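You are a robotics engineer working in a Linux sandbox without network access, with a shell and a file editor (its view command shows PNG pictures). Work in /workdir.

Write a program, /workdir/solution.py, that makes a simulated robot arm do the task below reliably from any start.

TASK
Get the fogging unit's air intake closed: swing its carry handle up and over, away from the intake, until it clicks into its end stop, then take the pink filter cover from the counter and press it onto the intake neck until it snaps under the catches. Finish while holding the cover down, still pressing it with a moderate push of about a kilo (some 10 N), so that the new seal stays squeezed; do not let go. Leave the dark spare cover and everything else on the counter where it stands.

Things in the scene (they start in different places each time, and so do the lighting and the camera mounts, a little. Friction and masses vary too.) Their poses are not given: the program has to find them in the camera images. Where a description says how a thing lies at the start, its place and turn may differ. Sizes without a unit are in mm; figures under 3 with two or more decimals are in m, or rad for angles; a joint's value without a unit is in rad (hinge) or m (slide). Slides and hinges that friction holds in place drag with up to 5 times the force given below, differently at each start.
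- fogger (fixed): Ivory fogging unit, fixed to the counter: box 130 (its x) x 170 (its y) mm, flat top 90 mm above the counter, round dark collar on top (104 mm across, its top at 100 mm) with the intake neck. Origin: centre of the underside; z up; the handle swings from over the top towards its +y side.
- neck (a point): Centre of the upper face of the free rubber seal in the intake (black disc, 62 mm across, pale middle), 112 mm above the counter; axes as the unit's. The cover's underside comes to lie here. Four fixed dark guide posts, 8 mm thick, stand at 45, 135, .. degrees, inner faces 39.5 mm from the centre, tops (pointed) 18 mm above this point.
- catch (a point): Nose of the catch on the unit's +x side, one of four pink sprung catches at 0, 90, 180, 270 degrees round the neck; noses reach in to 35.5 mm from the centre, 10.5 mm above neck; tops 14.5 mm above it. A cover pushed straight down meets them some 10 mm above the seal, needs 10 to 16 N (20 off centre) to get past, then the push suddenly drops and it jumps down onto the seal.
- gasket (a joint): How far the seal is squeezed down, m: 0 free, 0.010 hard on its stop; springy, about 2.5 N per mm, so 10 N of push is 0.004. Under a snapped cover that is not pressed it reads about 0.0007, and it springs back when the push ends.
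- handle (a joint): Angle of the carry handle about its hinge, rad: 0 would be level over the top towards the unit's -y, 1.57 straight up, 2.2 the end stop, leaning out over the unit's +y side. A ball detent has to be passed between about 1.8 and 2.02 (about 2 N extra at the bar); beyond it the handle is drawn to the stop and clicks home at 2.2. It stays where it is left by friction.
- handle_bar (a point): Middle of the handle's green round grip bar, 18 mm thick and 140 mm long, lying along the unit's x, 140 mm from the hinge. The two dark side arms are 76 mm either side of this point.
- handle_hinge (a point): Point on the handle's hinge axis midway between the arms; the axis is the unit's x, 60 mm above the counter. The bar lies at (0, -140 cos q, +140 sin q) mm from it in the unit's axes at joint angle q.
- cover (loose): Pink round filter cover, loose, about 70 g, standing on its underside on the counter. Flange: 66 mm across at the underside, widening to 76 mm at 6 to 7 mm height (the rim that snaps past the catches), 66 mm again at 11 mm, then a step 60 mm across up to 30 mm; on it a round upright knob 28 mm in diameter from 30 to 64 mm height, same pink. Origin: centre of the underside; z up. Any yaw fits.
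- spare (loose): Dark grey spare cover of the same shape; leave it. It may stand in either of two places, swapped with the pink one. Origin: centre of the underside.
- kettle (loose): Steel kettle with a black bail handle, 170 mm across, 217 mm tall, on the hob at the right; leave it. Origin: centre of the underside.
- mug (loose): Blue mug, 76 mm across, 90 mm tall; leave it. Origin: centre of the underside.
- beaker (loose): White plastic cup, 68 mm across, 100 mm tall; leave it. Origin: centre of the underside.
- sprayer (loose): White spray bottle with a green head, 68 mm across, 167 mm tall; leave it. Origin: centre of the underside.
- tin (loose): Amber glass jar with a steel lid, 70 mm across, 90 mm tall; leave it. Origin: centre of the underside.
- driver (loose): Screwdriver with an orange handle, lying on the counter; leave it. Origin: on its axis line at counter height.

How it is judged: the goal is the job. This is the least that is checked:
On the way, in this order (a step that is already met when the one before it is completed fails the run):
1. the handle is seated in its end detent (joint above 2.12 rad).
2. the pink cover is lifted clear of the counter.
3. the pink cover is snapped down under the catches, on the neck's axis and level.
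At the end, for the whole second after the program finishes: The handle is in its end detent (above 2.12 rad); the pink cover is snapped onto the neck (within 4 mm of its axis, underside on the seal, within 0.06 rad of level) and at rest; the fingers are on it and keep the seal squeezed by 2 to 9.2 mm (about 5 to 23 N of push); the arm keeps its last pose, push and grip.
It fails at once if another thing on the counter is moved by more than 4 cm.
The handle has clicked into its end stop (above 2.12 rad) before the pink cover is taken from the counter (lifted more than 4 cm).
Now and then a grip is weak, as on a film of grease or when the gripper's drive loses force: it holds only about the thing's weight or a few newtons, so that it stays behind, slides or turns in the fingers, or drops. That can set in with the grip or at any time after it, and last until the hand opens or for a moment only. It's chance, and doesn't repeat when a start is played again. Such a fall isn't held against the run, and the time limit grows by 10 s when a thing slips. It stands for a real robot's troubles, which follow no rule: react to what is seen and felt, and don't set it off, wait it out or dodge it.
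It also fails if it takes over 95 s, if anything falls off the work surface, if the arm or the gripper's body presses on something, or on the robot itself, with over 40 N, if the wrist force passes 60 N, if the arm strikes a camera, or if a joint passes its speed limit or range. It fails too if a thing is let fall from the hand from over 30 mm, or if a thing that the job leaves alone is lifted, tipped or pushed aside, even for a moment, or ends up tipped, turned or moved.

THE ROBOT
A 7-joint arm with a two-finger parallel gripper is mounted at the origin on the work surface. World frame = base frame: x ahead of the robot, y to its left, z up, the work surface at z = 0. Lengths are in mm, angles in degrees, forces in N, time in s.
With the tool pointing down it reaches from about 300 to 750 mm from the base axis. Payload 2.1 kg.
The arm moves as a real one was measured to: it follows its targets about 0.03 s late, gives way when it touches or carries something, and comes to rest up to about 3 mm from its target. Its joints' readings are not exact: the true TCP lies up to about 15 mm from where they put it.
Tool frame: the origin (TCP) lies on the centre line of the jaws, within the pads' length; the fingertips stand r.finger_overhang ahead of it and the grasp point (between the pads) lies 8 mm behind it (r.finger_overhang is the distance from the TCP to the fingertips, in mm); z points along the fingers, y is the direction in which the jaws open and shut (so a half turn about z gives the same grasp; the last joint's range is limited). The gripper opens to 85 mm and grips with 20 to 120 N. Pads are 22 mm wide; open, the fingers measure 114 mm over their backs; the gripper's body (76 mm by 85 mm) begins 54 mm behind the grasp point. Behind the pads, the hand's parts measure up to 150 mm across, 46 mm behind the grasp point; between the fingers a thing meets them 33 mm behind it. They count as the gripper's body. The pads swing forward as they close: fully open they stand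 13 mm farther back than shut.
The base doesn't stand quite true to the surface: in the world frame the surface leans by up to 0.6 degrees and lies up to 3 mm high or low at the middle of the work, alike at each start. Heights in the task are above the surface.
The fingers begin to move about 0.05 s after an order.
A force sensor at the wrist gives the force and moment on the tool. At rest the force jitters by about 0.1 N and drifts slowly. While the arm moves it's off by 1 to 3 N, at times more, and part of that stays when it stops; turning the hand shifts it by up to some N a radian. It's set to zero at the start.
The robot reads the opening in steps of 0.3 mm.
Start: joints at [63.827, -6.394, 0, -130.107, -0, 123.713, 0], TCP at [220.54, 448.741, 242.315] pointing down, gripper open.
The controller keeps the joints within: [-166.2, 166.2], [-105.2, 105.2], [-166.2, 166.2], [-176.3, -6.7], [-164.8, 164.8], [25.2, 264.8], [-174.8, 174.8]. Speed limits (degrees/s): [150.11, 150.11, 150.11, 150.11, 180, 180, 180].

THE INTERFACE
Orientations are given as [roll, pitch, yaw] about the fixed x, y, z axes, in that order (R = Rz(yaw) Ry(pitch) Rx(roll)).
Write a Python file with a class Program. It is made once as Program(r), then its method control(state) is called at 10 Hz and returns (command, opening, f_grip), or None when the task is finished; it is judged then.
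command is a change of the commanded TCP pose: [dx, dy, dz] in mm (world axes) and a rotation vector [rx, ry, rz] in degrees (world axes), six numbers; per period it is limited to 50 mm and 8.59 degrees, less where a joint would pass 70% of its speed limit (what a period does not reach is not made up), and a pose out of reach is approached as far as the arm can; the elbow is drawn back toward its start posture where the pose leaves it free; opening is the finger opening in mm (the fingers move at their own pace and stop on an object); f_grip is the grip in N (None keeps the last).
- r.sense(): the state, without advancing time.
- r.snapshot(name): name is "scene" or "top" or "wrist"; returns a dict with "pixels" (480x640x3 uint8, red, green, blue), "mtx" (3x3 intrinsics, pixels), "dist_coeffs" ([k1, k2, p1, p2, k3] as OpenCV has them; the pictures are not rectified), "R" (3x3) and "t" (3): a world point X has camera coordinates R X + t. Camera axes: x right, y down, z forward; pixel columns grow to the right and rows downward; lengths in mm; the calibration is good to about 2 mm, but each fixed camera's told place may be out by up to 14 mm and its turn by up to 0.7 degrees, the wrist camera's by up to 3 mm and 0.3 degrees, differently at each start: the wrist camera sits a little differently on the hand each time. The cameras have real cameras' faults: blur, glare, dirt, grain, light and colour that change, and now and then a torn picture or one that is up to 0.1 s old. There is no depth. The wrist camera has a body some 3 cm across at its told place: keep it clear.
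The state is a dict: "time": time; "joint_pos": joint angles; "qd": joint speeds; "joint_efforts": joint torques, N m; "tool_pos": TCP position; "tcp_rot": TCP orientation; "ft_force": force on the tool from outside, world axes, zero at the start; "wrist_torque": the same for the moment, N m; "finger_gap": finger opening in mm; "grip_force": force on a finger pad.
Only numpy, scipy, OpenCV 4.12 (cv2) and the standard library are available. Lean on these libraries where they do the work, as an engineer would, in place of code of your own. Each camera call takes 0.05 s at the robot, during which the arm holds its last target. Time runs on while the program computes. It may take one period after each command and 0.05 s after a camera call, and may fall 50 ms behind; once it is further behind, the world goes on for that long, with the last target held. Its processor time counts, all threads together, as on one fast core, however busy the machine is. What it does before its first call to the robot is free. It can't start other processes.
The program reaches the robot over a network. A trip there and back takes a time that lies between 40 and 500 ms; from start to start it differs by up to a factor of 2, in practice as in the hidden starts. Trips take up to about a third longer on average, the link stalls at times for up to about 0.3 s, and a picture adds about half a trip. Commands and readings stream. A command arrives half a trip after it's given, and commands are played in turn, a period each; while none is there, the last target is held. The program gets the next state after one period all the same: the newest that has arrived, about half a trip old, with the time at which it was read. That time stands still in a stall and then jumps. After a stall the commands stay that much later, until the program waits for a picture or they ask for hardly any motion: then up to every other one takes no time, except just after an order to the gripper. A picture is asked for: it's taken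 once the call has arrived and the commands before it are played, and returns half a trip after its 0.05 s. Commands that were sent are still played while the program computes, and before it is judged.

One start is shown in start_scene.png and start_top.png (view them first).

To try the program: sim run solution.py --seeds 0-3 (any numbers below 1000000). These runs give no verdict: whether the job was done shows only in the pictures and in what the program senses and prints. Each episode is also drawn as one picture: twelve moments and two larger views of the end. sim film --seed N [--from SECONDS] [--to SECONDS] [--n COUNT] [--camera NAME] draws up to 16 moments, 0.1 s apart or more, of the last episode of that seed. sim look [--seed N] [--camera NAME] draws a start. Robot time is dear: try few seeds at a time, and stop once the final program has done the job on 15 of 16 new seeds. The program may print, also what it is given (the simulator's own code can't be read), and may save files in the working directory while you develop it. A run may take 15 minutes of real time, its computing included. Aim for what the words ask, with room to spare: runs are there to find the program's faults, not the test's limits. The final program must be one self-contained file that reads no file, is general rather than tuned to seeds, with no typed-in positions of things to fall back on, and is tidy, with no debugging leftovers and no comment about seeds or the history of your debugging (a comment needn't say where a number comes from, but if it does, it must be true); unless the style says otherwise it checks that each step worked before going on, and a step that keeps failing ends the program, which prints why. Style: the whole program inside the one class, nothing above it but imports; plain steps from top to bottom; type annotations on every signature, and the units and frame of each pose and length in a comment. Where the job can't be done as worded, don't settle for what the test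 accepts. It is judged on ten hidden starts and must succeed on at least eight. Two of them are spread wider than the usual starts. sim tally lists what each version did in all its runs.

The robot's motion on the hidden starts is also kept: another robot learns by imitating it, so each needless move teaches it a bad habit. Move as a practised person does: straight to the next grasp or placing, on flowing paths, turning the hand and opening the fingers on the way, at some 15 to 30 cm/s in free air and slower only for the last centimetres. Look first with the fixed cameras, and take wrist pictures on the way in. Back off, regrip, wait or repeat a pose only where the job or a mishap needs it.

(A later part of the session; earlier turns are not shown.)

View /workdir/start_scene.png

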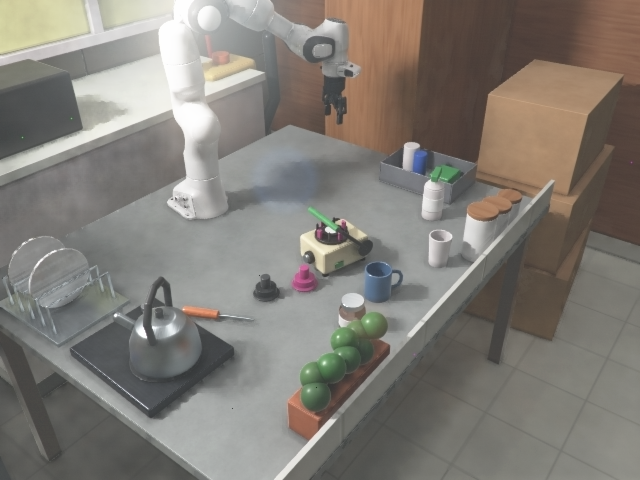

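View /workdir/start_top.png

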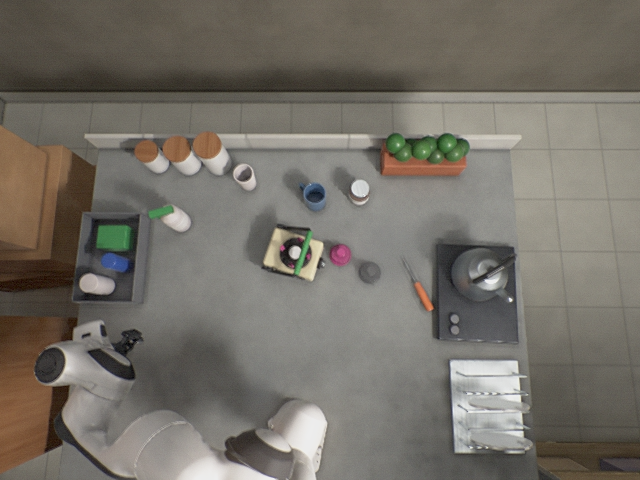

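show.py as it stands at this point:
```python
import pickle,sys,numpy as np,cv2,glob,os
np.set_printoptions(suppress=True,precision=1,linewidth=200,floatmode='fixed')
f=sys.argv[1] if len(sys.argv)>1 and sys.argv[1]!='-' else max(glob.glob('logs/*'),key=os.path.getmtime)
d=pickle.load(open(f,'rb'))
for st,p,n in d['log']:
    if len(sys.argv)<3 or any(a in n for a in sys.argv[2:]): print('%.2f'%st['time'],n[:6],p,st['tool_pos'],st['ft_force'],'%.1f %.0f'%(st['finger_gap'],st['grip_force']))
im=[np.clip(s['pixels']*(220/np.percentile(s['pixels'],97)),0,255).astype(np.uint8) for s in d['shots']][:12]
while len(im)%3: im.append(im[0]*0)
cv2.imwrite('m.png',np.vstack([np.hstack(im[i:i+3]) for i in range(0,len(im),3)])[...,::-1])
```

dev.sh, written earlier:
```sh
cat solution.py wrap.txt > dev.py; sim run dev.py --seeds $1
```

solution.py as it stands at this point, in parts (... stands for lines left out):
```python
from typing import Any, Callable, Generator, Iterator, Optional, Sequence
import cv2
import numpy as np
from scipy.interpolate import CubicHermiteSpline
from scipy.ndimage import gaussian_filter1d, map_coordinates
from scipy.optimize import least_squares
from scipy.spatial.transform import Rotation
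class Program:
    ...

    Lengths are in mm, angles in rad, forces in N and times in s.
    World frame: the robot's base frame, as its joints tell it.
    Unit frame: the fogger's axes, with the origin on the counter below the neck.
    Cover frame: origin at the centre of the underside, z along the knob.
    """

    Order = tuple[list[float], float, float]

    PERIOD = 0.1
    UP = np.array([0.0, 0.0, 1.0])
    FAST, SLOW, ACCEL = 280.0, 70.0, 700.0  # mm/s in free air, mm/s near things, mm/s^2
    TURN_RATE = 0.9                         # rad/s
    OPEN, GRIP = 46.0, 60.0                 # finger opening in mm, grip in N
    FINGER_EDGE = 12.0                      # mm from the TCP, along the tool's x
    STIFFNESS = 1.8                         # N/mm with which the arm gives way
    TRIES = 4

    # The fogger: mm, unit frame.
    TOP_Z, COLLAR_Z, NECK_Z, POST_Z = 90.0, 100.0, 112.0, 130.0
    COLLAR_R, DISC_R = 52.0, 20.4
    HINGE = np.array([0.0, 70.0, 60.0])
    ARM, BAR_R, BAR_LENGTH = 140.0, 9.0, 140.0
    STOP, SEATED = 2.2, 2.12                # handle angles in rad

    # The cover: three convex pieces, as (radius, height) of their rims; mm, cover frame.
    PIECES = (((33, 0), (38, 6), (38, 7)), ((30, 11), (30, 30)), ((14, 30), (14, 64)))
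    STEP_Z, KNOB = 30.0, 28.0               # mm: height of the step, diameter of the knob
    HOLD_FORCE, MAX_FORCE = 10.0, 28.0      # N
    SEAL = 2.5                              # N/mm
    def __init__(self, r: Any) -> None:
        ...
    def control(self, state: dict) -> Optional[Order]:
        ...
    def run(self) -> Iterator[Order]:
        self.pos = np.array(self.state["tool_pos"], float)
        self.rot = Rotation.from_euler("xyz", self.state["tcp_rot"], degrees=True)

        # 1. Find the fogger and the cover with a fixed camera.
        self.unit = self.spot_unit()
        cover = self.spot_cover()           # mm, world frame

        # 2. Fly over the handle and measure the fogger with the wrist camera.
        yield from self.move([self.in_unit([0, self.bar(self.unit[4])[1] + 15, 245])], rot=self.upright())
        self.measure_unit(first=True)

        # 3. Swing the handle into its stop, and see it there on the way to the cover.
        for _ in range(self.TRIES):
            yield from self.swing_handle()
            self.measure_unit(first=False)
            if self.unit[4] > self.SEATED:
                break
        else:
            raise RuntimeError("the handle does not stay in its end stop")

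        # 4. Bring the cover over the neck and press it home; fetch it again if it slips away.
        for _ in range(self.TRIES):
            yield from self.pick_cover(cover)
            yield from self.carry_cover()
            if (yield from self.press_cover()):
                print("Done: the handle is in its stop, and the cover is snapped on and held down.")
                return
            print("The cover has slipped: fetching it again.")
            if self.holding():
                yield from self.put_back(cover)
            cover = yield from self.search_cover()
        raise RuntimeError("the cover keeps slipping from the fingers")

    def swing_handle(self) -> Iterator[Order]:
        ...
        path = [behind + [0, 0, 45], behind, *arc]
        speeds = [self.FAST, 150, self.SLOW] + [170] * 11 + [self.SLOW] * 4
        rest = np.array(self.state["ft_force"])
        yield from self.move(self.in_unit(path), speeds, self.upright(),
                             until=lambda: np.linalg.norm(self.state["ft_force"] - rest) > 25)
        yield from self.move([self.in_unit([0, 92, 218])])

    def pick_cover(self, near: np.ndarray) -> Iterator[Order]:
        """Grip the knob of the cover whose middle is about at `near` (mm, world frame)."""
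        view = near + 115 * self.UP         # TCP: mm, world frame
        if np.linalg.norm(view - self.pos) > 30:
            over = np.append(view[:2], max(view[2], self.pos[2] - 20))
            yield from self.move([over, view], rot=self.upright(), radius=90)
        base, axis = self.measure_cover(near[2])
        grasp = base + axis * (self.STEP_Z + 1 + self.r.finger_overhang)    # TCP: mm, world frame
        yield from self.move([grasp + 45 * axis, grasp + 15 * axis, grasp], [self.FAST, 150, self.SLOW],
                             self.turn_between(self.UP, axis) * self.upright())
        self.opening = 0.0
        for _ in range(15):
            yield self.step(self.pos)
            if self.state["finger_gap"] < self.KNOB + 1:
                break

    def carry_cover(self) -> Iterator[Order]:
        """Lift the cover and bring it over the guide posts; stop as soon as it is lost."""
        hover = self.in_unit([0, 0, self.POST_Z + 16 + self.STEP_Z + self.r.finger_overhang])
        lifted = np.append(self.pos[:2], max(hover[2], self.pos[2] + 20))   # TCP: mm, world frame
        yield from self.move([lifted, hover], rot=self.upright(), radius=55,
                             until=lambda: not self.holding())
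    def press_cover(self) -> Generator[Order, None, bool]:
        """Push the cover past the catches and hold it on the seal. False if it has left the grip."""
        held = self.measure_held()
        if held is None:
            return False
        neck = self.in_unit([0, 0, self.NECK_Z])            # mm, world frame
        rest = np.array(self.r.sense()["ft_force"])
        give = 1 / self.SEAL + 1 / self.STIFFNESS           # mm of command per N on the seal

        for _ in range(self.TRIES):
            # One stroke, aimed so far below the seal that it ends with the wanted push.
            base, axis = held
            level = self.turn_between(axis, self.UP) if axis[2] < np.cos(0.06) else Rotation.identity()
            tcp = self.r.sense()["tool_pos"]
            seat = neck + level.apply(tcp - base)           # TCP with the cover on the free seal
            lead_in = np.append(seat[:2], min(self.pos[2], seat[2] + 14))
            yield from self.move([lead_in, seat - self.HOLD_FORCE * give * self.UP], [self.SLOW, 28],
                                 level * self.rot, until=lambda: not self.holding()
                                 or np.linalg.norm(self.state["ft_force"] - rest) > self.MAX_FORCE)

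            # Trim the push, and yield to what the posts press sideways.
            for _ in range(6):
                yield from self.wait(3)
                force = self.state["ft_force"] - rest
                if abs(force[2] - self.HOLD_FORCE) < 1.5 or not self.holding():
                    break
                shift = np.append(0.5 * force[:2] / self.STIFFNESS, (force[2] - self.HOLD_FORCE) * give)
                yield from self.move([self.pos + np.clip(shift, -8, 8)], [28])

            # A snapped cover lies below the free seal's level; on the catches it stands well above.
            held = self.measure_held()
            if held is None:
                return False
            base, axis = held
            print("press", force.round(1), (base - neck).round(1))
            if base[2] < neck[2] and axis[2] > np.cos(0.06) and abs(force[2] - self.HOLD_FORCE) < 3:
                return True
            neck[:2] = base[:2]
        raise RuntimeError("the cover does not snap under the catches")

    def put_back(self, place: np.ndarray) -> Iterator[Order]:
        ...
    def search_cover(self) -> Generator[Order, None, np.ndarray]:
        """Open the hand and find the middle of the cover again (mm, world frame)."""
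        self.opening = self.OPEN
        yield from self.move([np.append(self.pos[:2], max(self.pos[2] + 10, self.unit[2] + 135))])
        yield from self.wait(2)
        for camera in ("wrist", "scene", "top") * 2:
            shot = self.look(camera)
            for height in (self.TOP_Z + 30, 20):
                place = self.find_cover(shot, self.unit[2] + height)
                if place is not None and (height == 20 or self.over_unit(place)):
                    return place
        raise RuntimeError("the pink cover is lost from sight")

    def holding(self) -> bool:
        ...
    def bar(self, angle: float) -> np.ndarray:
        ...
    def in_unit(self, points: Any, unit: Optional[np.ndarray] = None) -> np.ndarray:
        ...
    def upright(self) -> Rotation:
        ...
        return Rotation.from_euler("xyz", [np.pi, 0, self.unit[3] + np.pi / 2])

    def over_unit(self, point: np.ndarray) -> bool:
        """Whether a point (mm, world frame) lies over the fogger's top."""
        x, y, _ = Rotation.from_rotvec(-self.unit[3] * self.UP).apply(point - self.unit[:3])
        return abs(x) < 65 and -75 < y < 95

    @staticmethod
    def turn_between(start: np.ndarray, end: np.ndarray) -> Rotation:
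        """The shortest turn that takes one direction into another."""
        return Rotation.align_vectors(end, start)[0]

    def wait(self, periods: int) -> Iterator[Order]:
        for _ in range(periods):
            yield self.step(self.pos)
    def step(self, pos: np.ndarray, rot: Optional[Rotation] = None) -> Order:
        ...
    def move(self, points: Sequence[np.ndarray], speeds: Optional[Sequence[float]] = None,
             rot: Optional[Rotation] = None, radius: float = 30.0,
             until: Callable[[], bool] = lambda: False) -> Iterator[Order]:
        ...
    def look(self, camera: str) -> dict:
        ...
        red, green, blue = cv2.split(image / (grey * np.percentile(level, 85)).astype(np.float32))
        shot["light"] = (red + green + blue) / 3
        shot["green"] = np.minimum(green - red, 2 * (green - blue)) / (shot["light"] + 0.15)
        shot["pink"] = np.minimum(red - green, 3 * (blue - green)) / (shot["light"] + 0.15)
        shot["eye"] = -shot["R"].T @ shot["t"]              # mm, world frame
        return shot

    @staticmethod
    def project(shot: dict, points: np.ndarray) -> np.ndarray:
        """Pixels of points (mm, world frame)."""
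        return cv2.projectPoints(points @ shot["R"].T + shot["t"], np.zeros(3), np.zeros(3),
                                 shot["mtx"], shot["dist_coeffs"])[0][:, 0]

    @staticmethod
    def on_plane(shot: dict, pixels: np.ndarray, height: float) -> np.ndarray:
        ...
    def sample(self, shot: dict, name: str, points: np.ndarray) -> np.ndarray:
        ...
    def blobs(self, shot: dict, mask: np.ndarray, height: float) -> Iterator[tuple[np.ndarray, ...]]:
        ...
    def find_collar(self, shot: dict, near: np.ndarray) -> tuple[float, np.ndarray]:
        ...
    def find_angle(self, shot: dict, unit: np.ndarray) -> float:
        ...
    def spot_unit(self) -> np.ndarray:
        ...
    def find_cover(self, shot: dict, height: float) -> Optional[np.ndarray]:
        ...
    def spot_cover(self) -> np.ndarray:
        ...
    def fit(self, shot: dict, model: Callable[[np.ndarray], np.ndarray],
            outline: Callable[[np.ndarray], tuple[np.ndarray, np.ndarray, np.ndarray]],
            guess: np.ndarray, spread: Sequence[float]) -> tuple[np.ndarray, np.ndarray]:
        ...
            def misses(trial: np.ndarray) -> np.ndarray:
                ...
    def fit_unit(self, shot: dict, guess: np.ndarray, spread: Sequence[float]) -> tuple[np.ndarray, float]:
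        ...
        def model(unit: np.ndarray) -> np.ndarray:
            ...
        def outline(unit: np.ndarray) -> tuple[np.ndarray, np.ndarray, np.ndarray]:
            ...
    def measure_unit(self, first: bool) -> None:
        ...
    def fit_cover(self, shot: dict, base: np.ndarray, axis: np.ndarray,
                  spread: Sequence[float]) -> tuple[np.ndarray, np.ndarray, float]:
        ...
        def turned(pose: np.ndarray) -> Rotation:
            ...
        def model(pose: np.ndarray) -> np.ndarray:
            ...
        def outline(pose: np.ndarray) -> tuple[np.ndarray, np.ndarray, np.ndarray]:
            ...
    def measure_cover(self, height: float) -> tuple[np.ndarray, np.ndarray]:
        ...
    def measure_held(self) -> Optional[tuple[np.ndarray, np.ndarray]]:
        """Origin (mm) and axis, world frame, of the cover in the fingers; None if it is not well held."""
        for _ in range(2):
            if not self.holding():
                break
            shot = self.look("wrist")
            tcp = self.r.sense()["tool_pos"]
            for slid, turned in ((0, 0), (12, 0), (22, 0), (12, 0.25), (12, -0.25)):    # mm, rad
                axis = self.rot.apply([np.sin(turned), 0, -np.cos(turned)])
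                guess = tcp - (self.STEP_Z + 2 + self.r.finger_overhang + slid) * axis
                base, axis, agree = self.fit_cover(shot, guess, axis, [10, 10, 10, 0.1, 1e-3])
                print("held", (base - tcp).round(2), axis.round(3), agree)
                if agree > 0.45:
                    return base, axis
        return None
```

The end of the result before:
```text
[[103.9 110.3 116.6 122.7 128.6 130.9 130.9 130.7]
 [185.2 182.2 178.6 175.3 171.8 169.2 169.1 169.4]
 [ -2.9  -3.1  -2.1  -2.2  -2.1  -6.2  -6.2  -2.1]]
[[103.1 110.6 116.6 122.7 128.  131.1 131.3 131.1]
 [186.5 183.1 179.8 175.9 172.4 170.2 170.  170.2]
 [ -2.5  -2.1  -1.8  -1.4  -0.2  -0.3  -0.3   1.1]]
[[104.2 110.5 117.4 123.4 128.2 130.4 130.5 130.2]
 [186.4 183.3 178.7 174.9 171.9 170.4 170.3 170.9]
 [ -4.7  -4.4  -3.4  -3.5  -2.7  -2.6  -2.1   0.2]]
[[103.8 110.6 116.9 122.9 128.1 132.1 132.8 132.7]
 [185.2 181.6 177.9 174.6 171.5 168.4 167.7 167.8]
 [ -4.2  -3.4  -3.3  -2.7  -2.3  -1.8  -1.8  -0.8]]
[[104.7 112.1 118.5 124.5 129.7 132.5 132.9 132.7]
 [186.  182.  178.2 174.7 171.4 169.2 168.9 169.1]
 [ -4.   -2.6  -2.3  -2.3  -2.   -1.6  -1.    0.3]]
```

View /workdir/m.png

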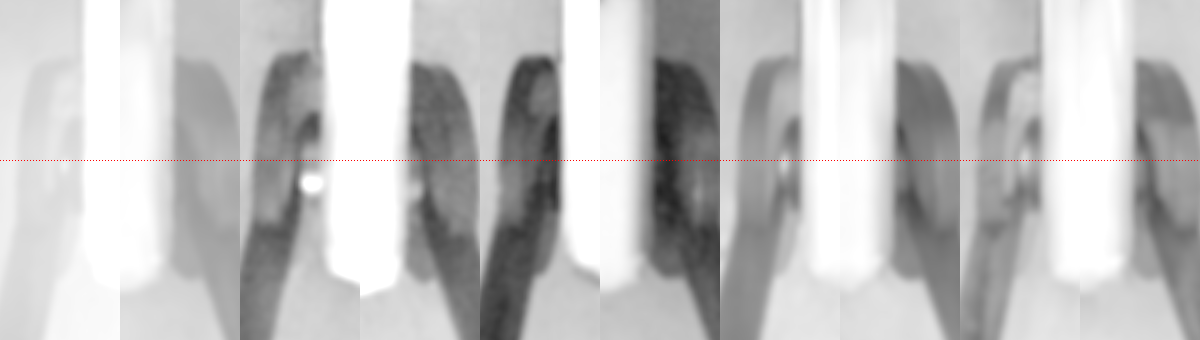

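```bash
cd /workdir; python3 - <<'E'
s=open('solution.py').read()
def rep(a,b):
    global s
    assert a in s,a
    s=s.replace(a,b)
rep("[0.0, 70.0, 60.0]","[0.0, 72.0, 60.0]")
rep("STIFFNESS = 1.8 ","STIFFNESS = 2.3 ")
rep("self.HOLD_FORCE) < 1.5 or","self.HOLD_FORCE) < 2 or")
rep("base[2] < neck[2] and","base[2] < neck[2] + 2 and")
open('solution.py','w').write(s)
E
sh dev.sh 6-13 | grep -v drawn
```

```text
seed 6: ran (16.18 s, 0.05 s of it while the program computed)
  peaks (forces smoothed over 0.04 s; joint_speed as a share of its limit): {'wrist_N': 10.62, 'joint_speed': 0.33}
  printed:
    unit [555.344, 82.764, 6.345, 6.104, 0.991] 0.65625
    unit [555.483, 81.605, 7.062, 6.104, 2.227] 0.66875
    cover [ 568.68 -183.      7.6 ] 1.0
    held [ -0.84   1.02 -41.  ] [-0.    -0.002  1.   ] 0.5533980582524272
    held [ -0.79  -0.33 -40.48] [-0.003 -0.013  1.   ] 0.5922330097087378
    press [-2.4  1.1 11. ] [ 0.2 -0.2 -2.4]
    Done: the handle is in its stop, and the cover is snapped on and held down.
    logs/20497634.pkl
seed 7: ran (19.42 s, 0.05 s of it while the program computed)
  peaks (forces smoothed over 0.04 s; joint_speed as a share of its limit): {'wrist_N': 12.6, 'joint_speed': 0.29}
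  printed:
    unit [528.737, 33.959, 3.654, 5.972, 1.034] 0.65
    unit [528.896, 32.77, 4.558, 5.972, 2.249] 0.6625
    cover [ 576.59 -140.23    6.22] 0.9642857142857143
    The cover has slipped: fetching it again.
    cover [ 580.56 -141.91    6.65] 1.0
    held [  0.83  -1.05 -41.05] [-0.013 -0.008  1.   ] 0.7087378640776699
    held [  0.77  -0.69 -41.77] [-0.002 -0.005  1.   ] 0.5294117647058824
    press [-3.7  0.8 11. ] [-0.2  1.4 -2.5]
    Done: the handle is in its stop, and the cover is snapped on and held down.
    logs/20513429.pkl
seed 8: ran (16.29 s, 0.05 s of it while the program computed)
  peaks (forces smoothed over 0.04 s; joint_speed as a share of its limit): {'wrist_N': 10.72, 'joint_speed': 0.32}
  printed:
    unit [562.812, 49.084, 3.26, 0.278, 0.984] 0.625
    unit [563.467, 48.363, 5.098, 0.278, 2.242] 0.68125
    cover [ 498.52 -180.94    6.06] 1.0
    held [  1.04   0.23 -41.52] [-0.002  0.005  1.   ] 0.6346153846153846
    held [  0.76   0.47 -41.28] [ 0.002 -0.007  1.   ] 0.5533980582524272
    press [-2.4 -0.3 11.4] [ 0.1  0.1 -2.5]
    Done: the handle is in its stop, and the cover is snapped on and held down.
    logs/20496463.pkl
seed 9: ran (16.97 s)
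  peaks (forces smoothed over 0.04 s; joint_speed as a share of its limit): {'wrist_N': 10.04, 'joint_speed': 0.24}
  printed:
    unit [560.405, 68.685, 4.159, 6.07, 0.928] 0.7
    unit [560.688, 67.951, 5.636, 6.07, 2.241] 0.69375
    cover [ 560.86 -310.96    7.1 ] 1.0
    held [ -1.47   0.3  -42.  ] [0.004 0.021 1.   ] 0.6226415094339622
    held [ -1.28   0.11 -41.02] [-0.  0.  1.] 0.5673076923076923
    press [-2.6  0.8 10.6] [ 0.3  0.3 -2.4]
    Done: the handle is in its stop, and the cover is snapped on and held down.
    logs/20495637.pkl
seed 10: ran (16.97 s)
  peaks (forces smoothed over 0.04 s; joint_speed as a share of its limit): {'wrist_N': 11.84, 'joint_speed': 0.33}
  printed:
    unit [520.48, 78.865, 0.388, 0.041, 0.743] 0.6375
    unit [520.649, 76.899, 3.552, 0.041, 2.241] 0.6375
    cover [ 535.32 -257.22    4.63] 1.0
    held [  2.21  -1.94 -42.92] [ 0.    -0.011  1.   ] 0.6504854368932039
    held [  1.76  -0.5  -41.87] [ 0.001 -0.018  1.   ] 0.5445544554455446
    press [-3.9 -1.4 11.6] [-1.1  1.  -1.9]
    Done: the handle is in its stop, and the cover is snapped on and held down.
    logs/20521005.pkl
seed 11: ran (17.16 s, 0.17 s of it while the program computed)
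  peaks (forces smoothed over 0.04 s; joint_speed as a share of its limit): {'wrist_N': 12.61, 'joint_speed': 0.27}
  printed:
    unit [512.802, 46.418, 1.614, 5.955, 0.746] 0.63125
    unit [512.411, 44.379, 3.125, 5.955, 2.24] 0.70625
    cover [ 402.24 -170.72    3.57] 1.0
    held [ -0.94  -0.19 -42.52] [-0.008 -0.023  1.   ] 0.6470588235294118
    held [ -0.92  -0.63 -42.82] [-0.002 -0.005  1.   ] 0.5728155339805825
    press [-2.8  0.2 10.7] [ 0.5  0.1 -2. ]
    Done: the handle is in its stop, and the cover is snapped on and held down.
    logs/20522189.pkl
seed 12: ran (17.06 s)
  peaks (forces smoothed over 0.04 s; joint_speed as a share of its limit): {'wrist_N': 10.24, 'joint_speed': 0.29}
  printed:
    unit [521.592, 87.39, 4.338, 6.062, 0.824] 0.6125
    unit [521.169, 85.68, 6.189, 6.062, 2.238] 0.7625
    cover [ 630.78 -288.69    8.72] 0.9871794871794872
    held [ -0.3   -0.69 -41.44] [0.003 0.016 1.   ] 0.625
    held [ -0.38  -1.18 -39.27] [-0.003 -0.013  1.   ] 0.6176470588235294
    press [-3.   0.4  9.4] [-0.3  0.5 -1.3]
    Done: the handle is in its stop, and the cover is snapped on and held down.
    logs/20527208.pkl
seed 13: ran (16.59 s)
  peaks (forces smoothed over 0.04 s; joint_speed as a share of its limit): {'wrist_N': 9.89, 'joint_speed': 0.24}
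  printed:
    unit [556.41, 79.276, 2.681, 6.12, 0.713] 0.6375
    unit [556.607, 77.408, 6.694, 6.12, 2.235] 0.68125
    cover [ 541.82 -215.41    6.92] 1.0
    held [ -1.65  -0.34 -41.15] [0.002 0.011 1.   ] 0.6476190476190476
    held [ -1.81  -0.48 -40.14] [-0.001 -0.007  1.   ] 0.5631067961165048
    press [-2.7  0.2 10.3] [ 0.1  0.5 -2.2]
    Done: the handle is in its stop, and the cover is snapped on and held down.
    logs/20535999.pkl
8 run
```

```bash
cd /workdir; python3 show.py logs/20513429.pkl pick carry search | tail -n +28 | head -75; sim film --seed 7 --from 10 --to 13 --n 16 --camera wrist
```

View /workdir/m.png

```text
9.65 pick_c [ 576.6 -140.2   52.3] [ 576.2 -139.9   68.3] [-0.3  0.3 -0.7] 45.9 0
9.74 pick_c [ 576.6 -140.2   49.0] [ 576.4 -140.3   60.4] [-0.3 -0.1 -0.3] 45.9 0
9.85 pick_c [ 576.6 -140.2   48.2] [ 576.3 -140.2   53.9] [0.2 0.1 0.1] 45.9 0
9.94 pick_c [ 576.6 -140.2   48.2] [ 576.4 -139.9   49.7] [ 0.1  0.0 -0.1] 45.9 0
10.05 pick_c [ 576.6 -140.2   48.2] [ 576.6 -139.7   47.9] [ 0.1  0.2 -0.3] 45.9 0
10.14 pick_c [ 576.6 -140.2   48.2] [ 576.9 -139.7   48.1] [-0.2  0.3 -0.1] 40.0 0
10.25 carry_ [ 576.6 -140.2   49.8] [ 577.7 -139.9   49.3] [0.4 0.2 0.2] 26.6 59
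10.35 carry_ [ 576.6 -140.2   56.3] [ 577.5 -139.8   49.1] [-0.0  0.0  0.3] 26.6 59
10.44 carry_ [ 576.6 -140.2   69.2] [ 577.6 -139.8   49.1] [-0.0  0.1 -0.1] 26.6 59
10.54 carry_ [ 576.6 -140.2   88.6] [ 577.9 -140.0   51.2] [-0.4 -0.1 -1.1] 28.0 3
10.63 carry_ [ 576.6 -140.2  112.6] [ 578.5 -140.1   60.3] [-0.9 -0.0 -1.0] 28.0 2
10.74 carry_ [ 576.6 -140.2  136.4] [ 578.9 -140.1   81.0] [-0.6  0.3 -0.8] 27.7 1
10.85 search [ 576.6 -140.2  138.0] [ 578.9 -140.0  108.0] [-0.5  0.3  0.3] 12.3 0
10.94 search [ 576.6 -140.2  142.2] [ 578.6 -139.9  131.3] [ 0.1 -0.3 -0.3] 0.3 0
11.05 search [ 576.6 -140.2  145.5] [ 577.3 -139.5  147.1] [-0.3  0.3  3.7] 7.3 0
11.14 search [ 576.6 -140.2  146.4] [ 576.1 -139.4  143.2] [-0.6  0.4 -1.2] 20.7 0
11.37 pick_c [ 576.7 -140.3  144.9] [ 578.3 -139.8  146.6] [0.1 0.1 0.4] 45.9 0
12.16 pick_c [ 577.1 -140.5  139.0] [ 577.0 -139.6  146.7] [ 0.2 -0.2 -0.1] 45.9 0
12.26 pick_c [ 578.0 -140.8  127.2] [ 576.9 -139.5  146.4] [ 0.2 -0.1  0.2] 45.9 0
12.35 pick_c [ 579.3 -141.4  110.5] [ 576.9 -139.5  143.4] [-0.3  0.0  0.9] 45.9 0
12.44 pick_c [ 580.2 -141.8   93.1] [ 577.3 -139.9  134.8] [-0.8 -0.1  1.1] 45.9 0
12.56 pick_c [ 580.6 -141.9   78.5] [ 578.3 -140.6  115.3] [-0.6 -0.3  0.2] 45.9 0
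12.65 pick_c [ 580.6 -141.9   66.9] [ 579.4 -141.2   97.3] [-0.3  0.8 -0.4] 45.9 0
12.76 pick_c [ 580.6 -141.9   58.2] [ 580.3 -141.7   79.3] [-0.1  0.1 -0.6] 45.9 0
12.86 pick_c [ 580.6 -141.9   52.4] [ 580.5 -141.8   68.1] [-0.2  0.3 -0.3] 45.9 0
12.96 pick_c [ 580.6 -141.9   49.4] [ 580.4 -141.7   59.8] [-0.6  0.3  0.3] 45.9 0
13.05 pick_c [ 580.6 -141.9   48.6] [ 580.4 -141.7   53.8] [-0.3  0.1 -0.3] 45.9 0
13.15 pick_c [ 580.6 -141.9   48.6] [ 580.5 -141.7   49.6] [-0.3  0.2 -0.4] 45.9 0
13.25 pick_c [ 580.6 -141.9   48.6] [ 580.6 -141.6   48.6] [-0.1  0.1  0.0] 45.9 0
13.34 pick_c [ 580.6 -141.9   48.6] [ 580.8 -141.6   48.7] [ 0.0 -0.2 -0.0] 41.2 0
13.46 carry_ [ 580.6 -141.9   50.3] [ 581.1 -141.5   49.3] [ 0.8 -0.1  0.3] 26.6 59
13.56 carry_ [ 580.6 -141.9   56.8] [ 581.2 -141.5   49.4] [-0.1 -0.1 -0.9] 26.6 59
13.65 carry_ [ 580.6 -141.9   69.8] [ 581.1 -141.4   49.2] [-0.3 -0.1 -0.8] 26.6 59
13.76 carry_ [ 580.6 -141.9   89.4] [ 581.9 -141.6   52.2] [ 0.2 -0.4 -2.3] 26.6 59
13.85 carry_ [ 580.6 -141.9  113.5] [ 582.4 -141.7   61.9] [ 0.0  0.1 -2.8] 26.6 59
13.96 carry_ [ 580.6 -141.9  137.3] [ 582.8 -141.8   83.3] [-0.3  0.2 -2.1] 26.6 59
14.05 carry_ [ 579.8 -139.4  157.7] [ 582.8 -141.7  106.2] [-0.4 -0.7 -1.6] 26.6 59
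14.16 carry_ [ 577.7 -132.2  173.5] [ 582.4 -141.5  134.0] [-0.6  0.2 -0.2] 26.6 59
14.26 carry_ [ 574.2 -120.3  184.4] [ 581.7 -140.2  155.7] [-0.6 -1.0  0.2] 26.6 59
14.36 carry_ [ 569.0 -102.8  190.5] [ 580.0 -134.8  171.9] [-0.1 -1.5 -0.8] 26.6 59
14.44 carry_ [562.2 -79.9 191.6] [ 578.0 -125.9  181.9] [ 0.1 -0.9 -0.8] 26.6 59
14.55 carry_ [555.0 -55.5 191.6] [ 573.4 -107.9  190.1] [ 0.5 -0.1 -0.9] 26.6 59
14.66 carry_ [548.5 -33.6 191.6] [565.5 -83.6 192.5] [-0.5 -0.4 -0.7] 26.6 59
14.75 carry_ [543.0 -14.9 191.6] [558.5 -60.1 191.7] [-0.7  0.1 -0.9] 26.6 59
14.86 carry_ [538.4   0.8 191.6] [551.0 -34.1 190.9] [ 0.5  1.2 -0.2] 26.6 59
14.94 carry_ [534.7  13.2 191.6] [545.8 -18.2 191.1] [-0.2  0.2  0.3] 26.6 59
15.04 carry_ [531.9  22.6 191.6] [540.8  -2.7 191.5] [-0.3  0.0 -0.2] 26.6 59
15.16 carry_ [530.1  28.9 191.6] [536.2  12.7 191.2] [ 0.0  0.8 -0.8] 26.6 59
15.22 carry_ [529.1  32.0 191.6] [534.3  19.1 191.0] [ 0.1  0.6 -0.8] 26.6 59
15.36 carry_ [528.9  32.8 191.6] [531.1  29.3 191.1] [-0.2  0.2 -0.6] 26.6 59
picture: /workdir/pics/part_0_7.png
```

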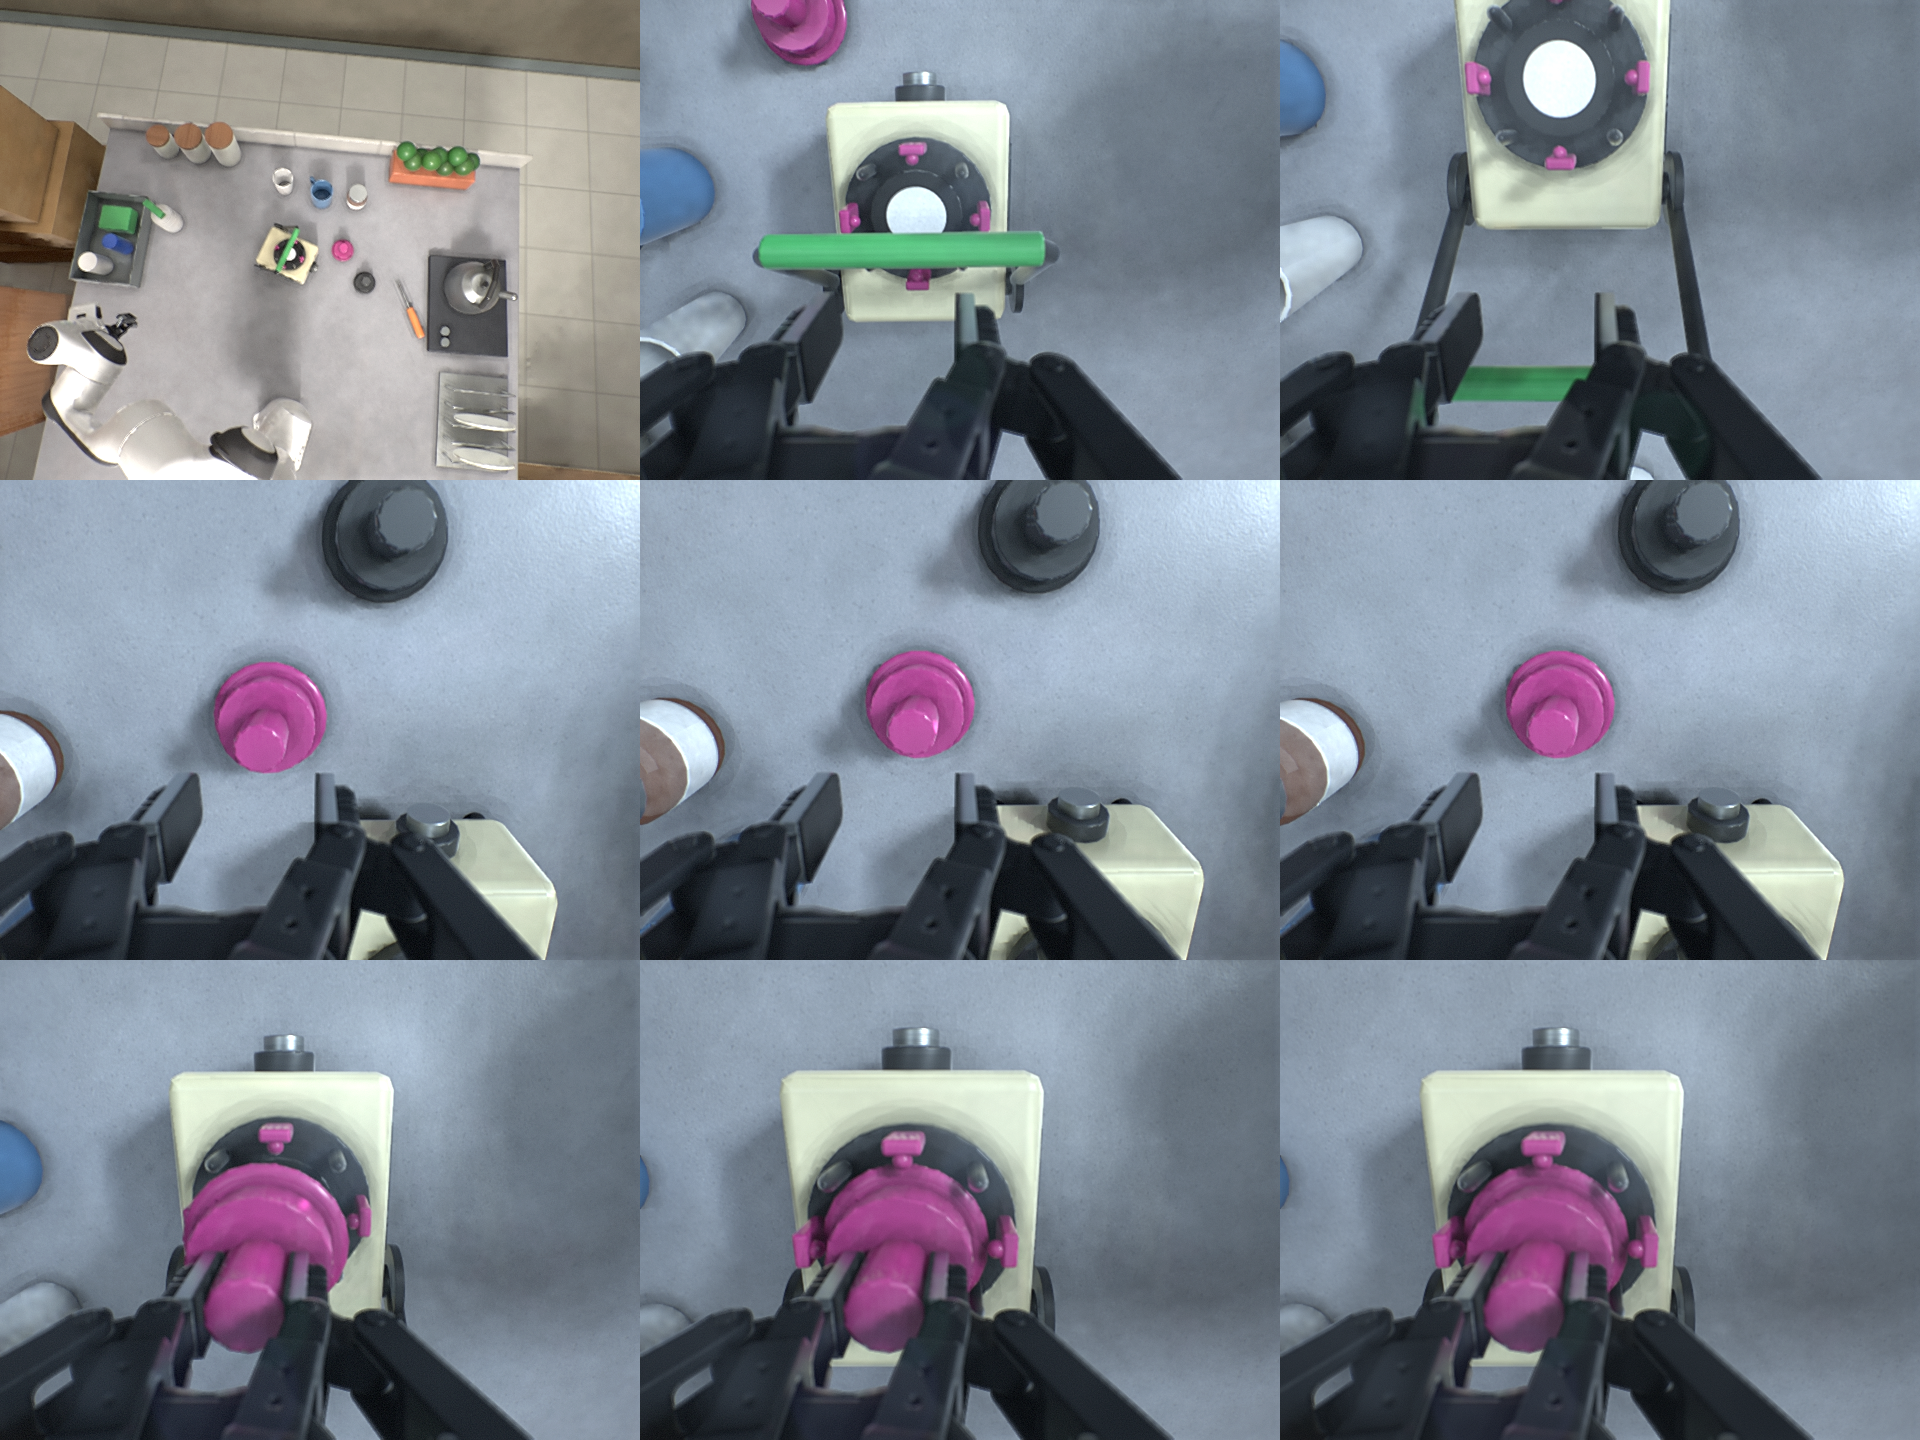

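```bash
cd /workdir; python3 - <<'E'
s=open('solution.py').read()
def between(a,b,new):
    global s
    i=s.index(a);j=s.index(b,i) if b else len(s)
    s=s[:i]+new+s[j:]
def rep(a,b):
    global s
    assert a in s,a
    s=s.replace(a,b)
rep('''            yield from self.pick_cover(cover)
            yield from self.carry_cover()
''','''            base, axis = yield from self.pick_cover(cover)
            if not self.on_neck(base, axis):
                yield from self.carry_cover()
''')
rep("yield from self.put_back(cover)","yield from self.put_back(stand)")
rep("        # 4. Bring the cover over the neck and press it home; fetch it again if it slips away.\n","        # 4. Bring the cover over the neck and press it home; fetch it again if it slips away.\n        stand = cover\n")
rep('''near: np.ndarray) -> Iterator[Order]:
        """Grip the knob of the cover whose middle is about at `near` (mm, world frame)."""''','''near: np.ndarray) -> Generator[Order, None, Pose]:
        """Grip the knob of the cover whose middle is about at `near` (mm, world frame); return its pose."""''')
rep('''            over = np.append(view[:2], max(view[2], self.pos[2] - 20))
            yield from self.move([over, view], rot=self.upright(), radius=90)
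''','''            if view[2] > self.pos[2]:
                corner = np.append(self.pos[:2], view[2])
            else:
                corner = np.append(view[:2], max(view[2], self.pos[2] - 20))
            yield from self.move([corner, view], rot=self.upright(), radius=90)
''')
rep('''self.KNOB + 1:
                break
''','''self.KNOB + 1:
                break
        return base, axis
''')
rep("    Order = tuple[list[float], float, float]\n","    Order = tuple[list[float], float, float]\n    Pose = tuple[np.ndarray, np.ndarray]    # the cover's origin (mm) and axis, world frame\n")
rep('''        yield from self.move([np.append(self.pos[:2], max(self.pos[2] + 10, self.unit[2] + 135))])
''','''        clear = self.unit[2] + 135 + (self.TOP_Z if self.over_unit(self.pos) else 0)    # TCP height, mm
        yield from self.move([np.append(self.pos[:2], max(self.pos[2] + 10, clear))], rot=self.upright())
''')
rep('''    @staticmethod
    def turn_between''','''    def on_neck(self, base: np.ndarray, axis: np.ndarray) -> bool:
        """Whether a cover (origin in mm and axis, world frame) stands between the guide posts."""
        return np.linalg.norm(base[:2] - self.unit[:2]) < 4 and axis[2] > np.cos(0.15)

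    @staticmethod
    def turn_between''')
rep("axis[2] < np.cos(0.06) else","axis[2] < np.cos(self.LEVEL) else")
rep("axis[2] > np.cos(0.06) and","axis[2] > np.cos(self.LEVEL) and")
rep("    TRIES = 4\n","    LEVEL = 0.045                           # rad of tilt that pass as level\n    TRIES = 4\n")
rep('''            held = self.measure_held()
            if held is None:
                return False
            base, axis = held
''','''            if not self.holding():
                return False
            felt = self.state["tool_pos"] - level.apply(tcp - base), level.apply(axis)
            base, axis = self.measure_held() or felt
''')
rep('''            base, axis = held
            level''','''            level''')
rep('''        neck = self.in_unit([0, 0, self.NECK_Z])   ''','''        base, axis = held
        neck = self.in_unit([0, 0, self.NECK_Z])   ''')
rep("if agree > 0.45:","if agree > 0.42:")
open('solution.py','w').write(s)
E
cat > inj.txt <<'E'
_Q=Program
class Program(_Q):
    done=False
    def control(s,st):
        o=super().control(st)
        if o is None or s.done: return o
        n=s.log[-1][2]; d=np.linalg.norm(s.pos[:2]-s.unit[:2])
        if n=='carry_cover' and s.pos[2]>130 and d<DIST:
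            if st['finger_gap']>34: s.done=True
            return o[0],40.,o[2]
        return o
E
for p in "1000 20" "170 21" "95 22" "12 23"; do set -- $p; (cat solution.py wrap.txt; echo "DIST=$1"; cat inj.txt) > dev.py; sim run dev.py --seeds $2-$2; done
```

```text
seed 20: ran (24.74 s)
  peaks (forces smoothed over 0.04 s; joint_speed as a share of its limit): {'wrist_N': 5.05, 'joint_speed': 0.22}
  printed:
    unit [531.61, 56.375, 4.646, 6.008, 1.075] 0.7125
    unit [531.525, 55.255, 5.191, 6.008, 2.246] 0.725
    cover [ 526.84 -282.81    7.27] 0.9659090909090909
    The cover has slipped: fetching it again.
    cover [ 556.01 -285.64    7.77] 1.0
    The cover has slipped: fetching it again.
    cover [ 582.43 -295.17    8.64] 0.975
    The cover has slipped: fetching it again.
    cover [ 604.78 -306.09    8.76] 0.9375
    The cover has slipped: fetching it again.
    Stopped: the cover keeps slipping from the fingers
    logs/20667200.pkl
seed 20 drawn, picture: /workdir/pics/film_19_20.png
1 run
seed 21: ran (17.37 s, 1.35 s of it while the program computed)
  peaks (forces smoothed over 0.04 s; joint_speed as a share of its limit): {'wrist_N': 6.78, 'joint_speed': 0.25}
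  printed:
    unit [555.631, 47.592, 3.779, 6.193, 0.985] 0.61875
    unit [556.062, 47.04, 5.266, 6.193, 2.245] 0.71875
    cover [ 492.8  -188.51    6.33] 1.0
    The cover has slipped: fetching it again.
    cover [ 465.75 -236.2    27.54] 0.22972972972972974
    lean [ 491.13 -218.59   -9.87] [-0.96 -0.04 -0.27] 0.5238095238095238
    cover [ 466.16 -234.6    24.91] 0.20270270270270271
    lean [ 474.4  -231.13   -2.81] [-0.03  0.74 -0.67] 0.4158415841584158
    cover [ 468.29 -231.49   14.85] 0.20270270270270271
    lean [ 491.74 -218.23   -4.54] [-0.97 -0.07 -0.23] 0.47101449275362317
    cover [ 469.58 -228.54    7.61] 0.22972972972972974
    lean [ 491.71 -218.41   -4.57] [-0.97 -0.08 -0.23] 0.49324324324324326
    Stopped: the wrist camera cannot make out the cover
    logs/20692587.pkl
seed 21 drawn, picture: /workdir/pics/film_20_21.png
1 run
seed 22: ran (18.69 s, 1.2 s of it while the program computed)
  peaks (forces smoothed over 0.04 s; joint_speed as a share of its limit): {'wrist_N': 7.64, 'joint_speed': 0.29}
  printed:
    unit [530.204, 13.254, 1.94, 0.11, 0.871] 0.68125
    unit [531.102, 12.376, 3.761, 0.11, 2.213] 0.70625
    cover [ 606.84 -294.59    6.38] 1.0
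    The cover has slipped: fetching it again.
    cover [ 574.9  -123.33   -7.9 ] 0.2948717948717949
    lean [ 564.34 -127.51    4.4 ] [0.4  0.18 0.9 ] 0.38181818181818183
    cover [ 576.74 -122.54   -7.64] 0.2597402597402597
    lean [ 563.08 -129.22    6.28] [0.51 0.26 0.82] 0.41379310344827586
    cover [ 577.19 -122.44   -8.11] 0.3116883116883117
    lean [ 563.22 -100.7     7.9 ] [ 0.57 -0.71 -0.41] 0.3898305084745763
    cover [ 577.43 -122.03   -9.9 ] 0.2597402597402597
    lean [ 563.58 -129.02    5.95] [0.42 0.19 0.89] 0.375
    Stopped: the wrist camera cannot make out the cover
    logs/20722089.pkl
seed 22 drawn, picture: /workdir/pics/film_21_22.png
1 run
seed 23: ran (25.79 s, 0.6 s of it while the program computed)
  peaks (forces smoothed over 0.04 s; joint_speed as a share of its limit): {'wrist_N': 6.96, 'joint_speed': 0.24}
  printed:
    unit [547.058, 57.974, 5.397, 6.008, 0.945] 0.58125
    unit [547.173, 57.058, 6.562, 6.008, 2.231] 0.54375
    cover [ 577.55 -345.33    8.77] 1.0
    The cover has slipped: fetching it again.
    cover [ 579.73 -346.62    9.14] 1.0
    The cover has slipped: fetching it again.
    cover [546.5   54.48 131.65] 0.42045454545454547
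    lean [546.69  50.71 131.7 ] [-0.02  0.27  0.96] 0.7818181818181819
    The cover has slipped: fetching it again.
    cover [545.3   56.84 125.6 ] 0.4880952380952381
    lean [545.77  55.48 128.03] [-0.1   0.12  0.99] 0.776595744680851
    The cover has slipped: fetching it again.
    Stopped: the cover keeps slipping from the fingers
    logs/20771005.pkl
seed 23 drawn, picture: /workdir/pics/film_22_23.png
1 run
```

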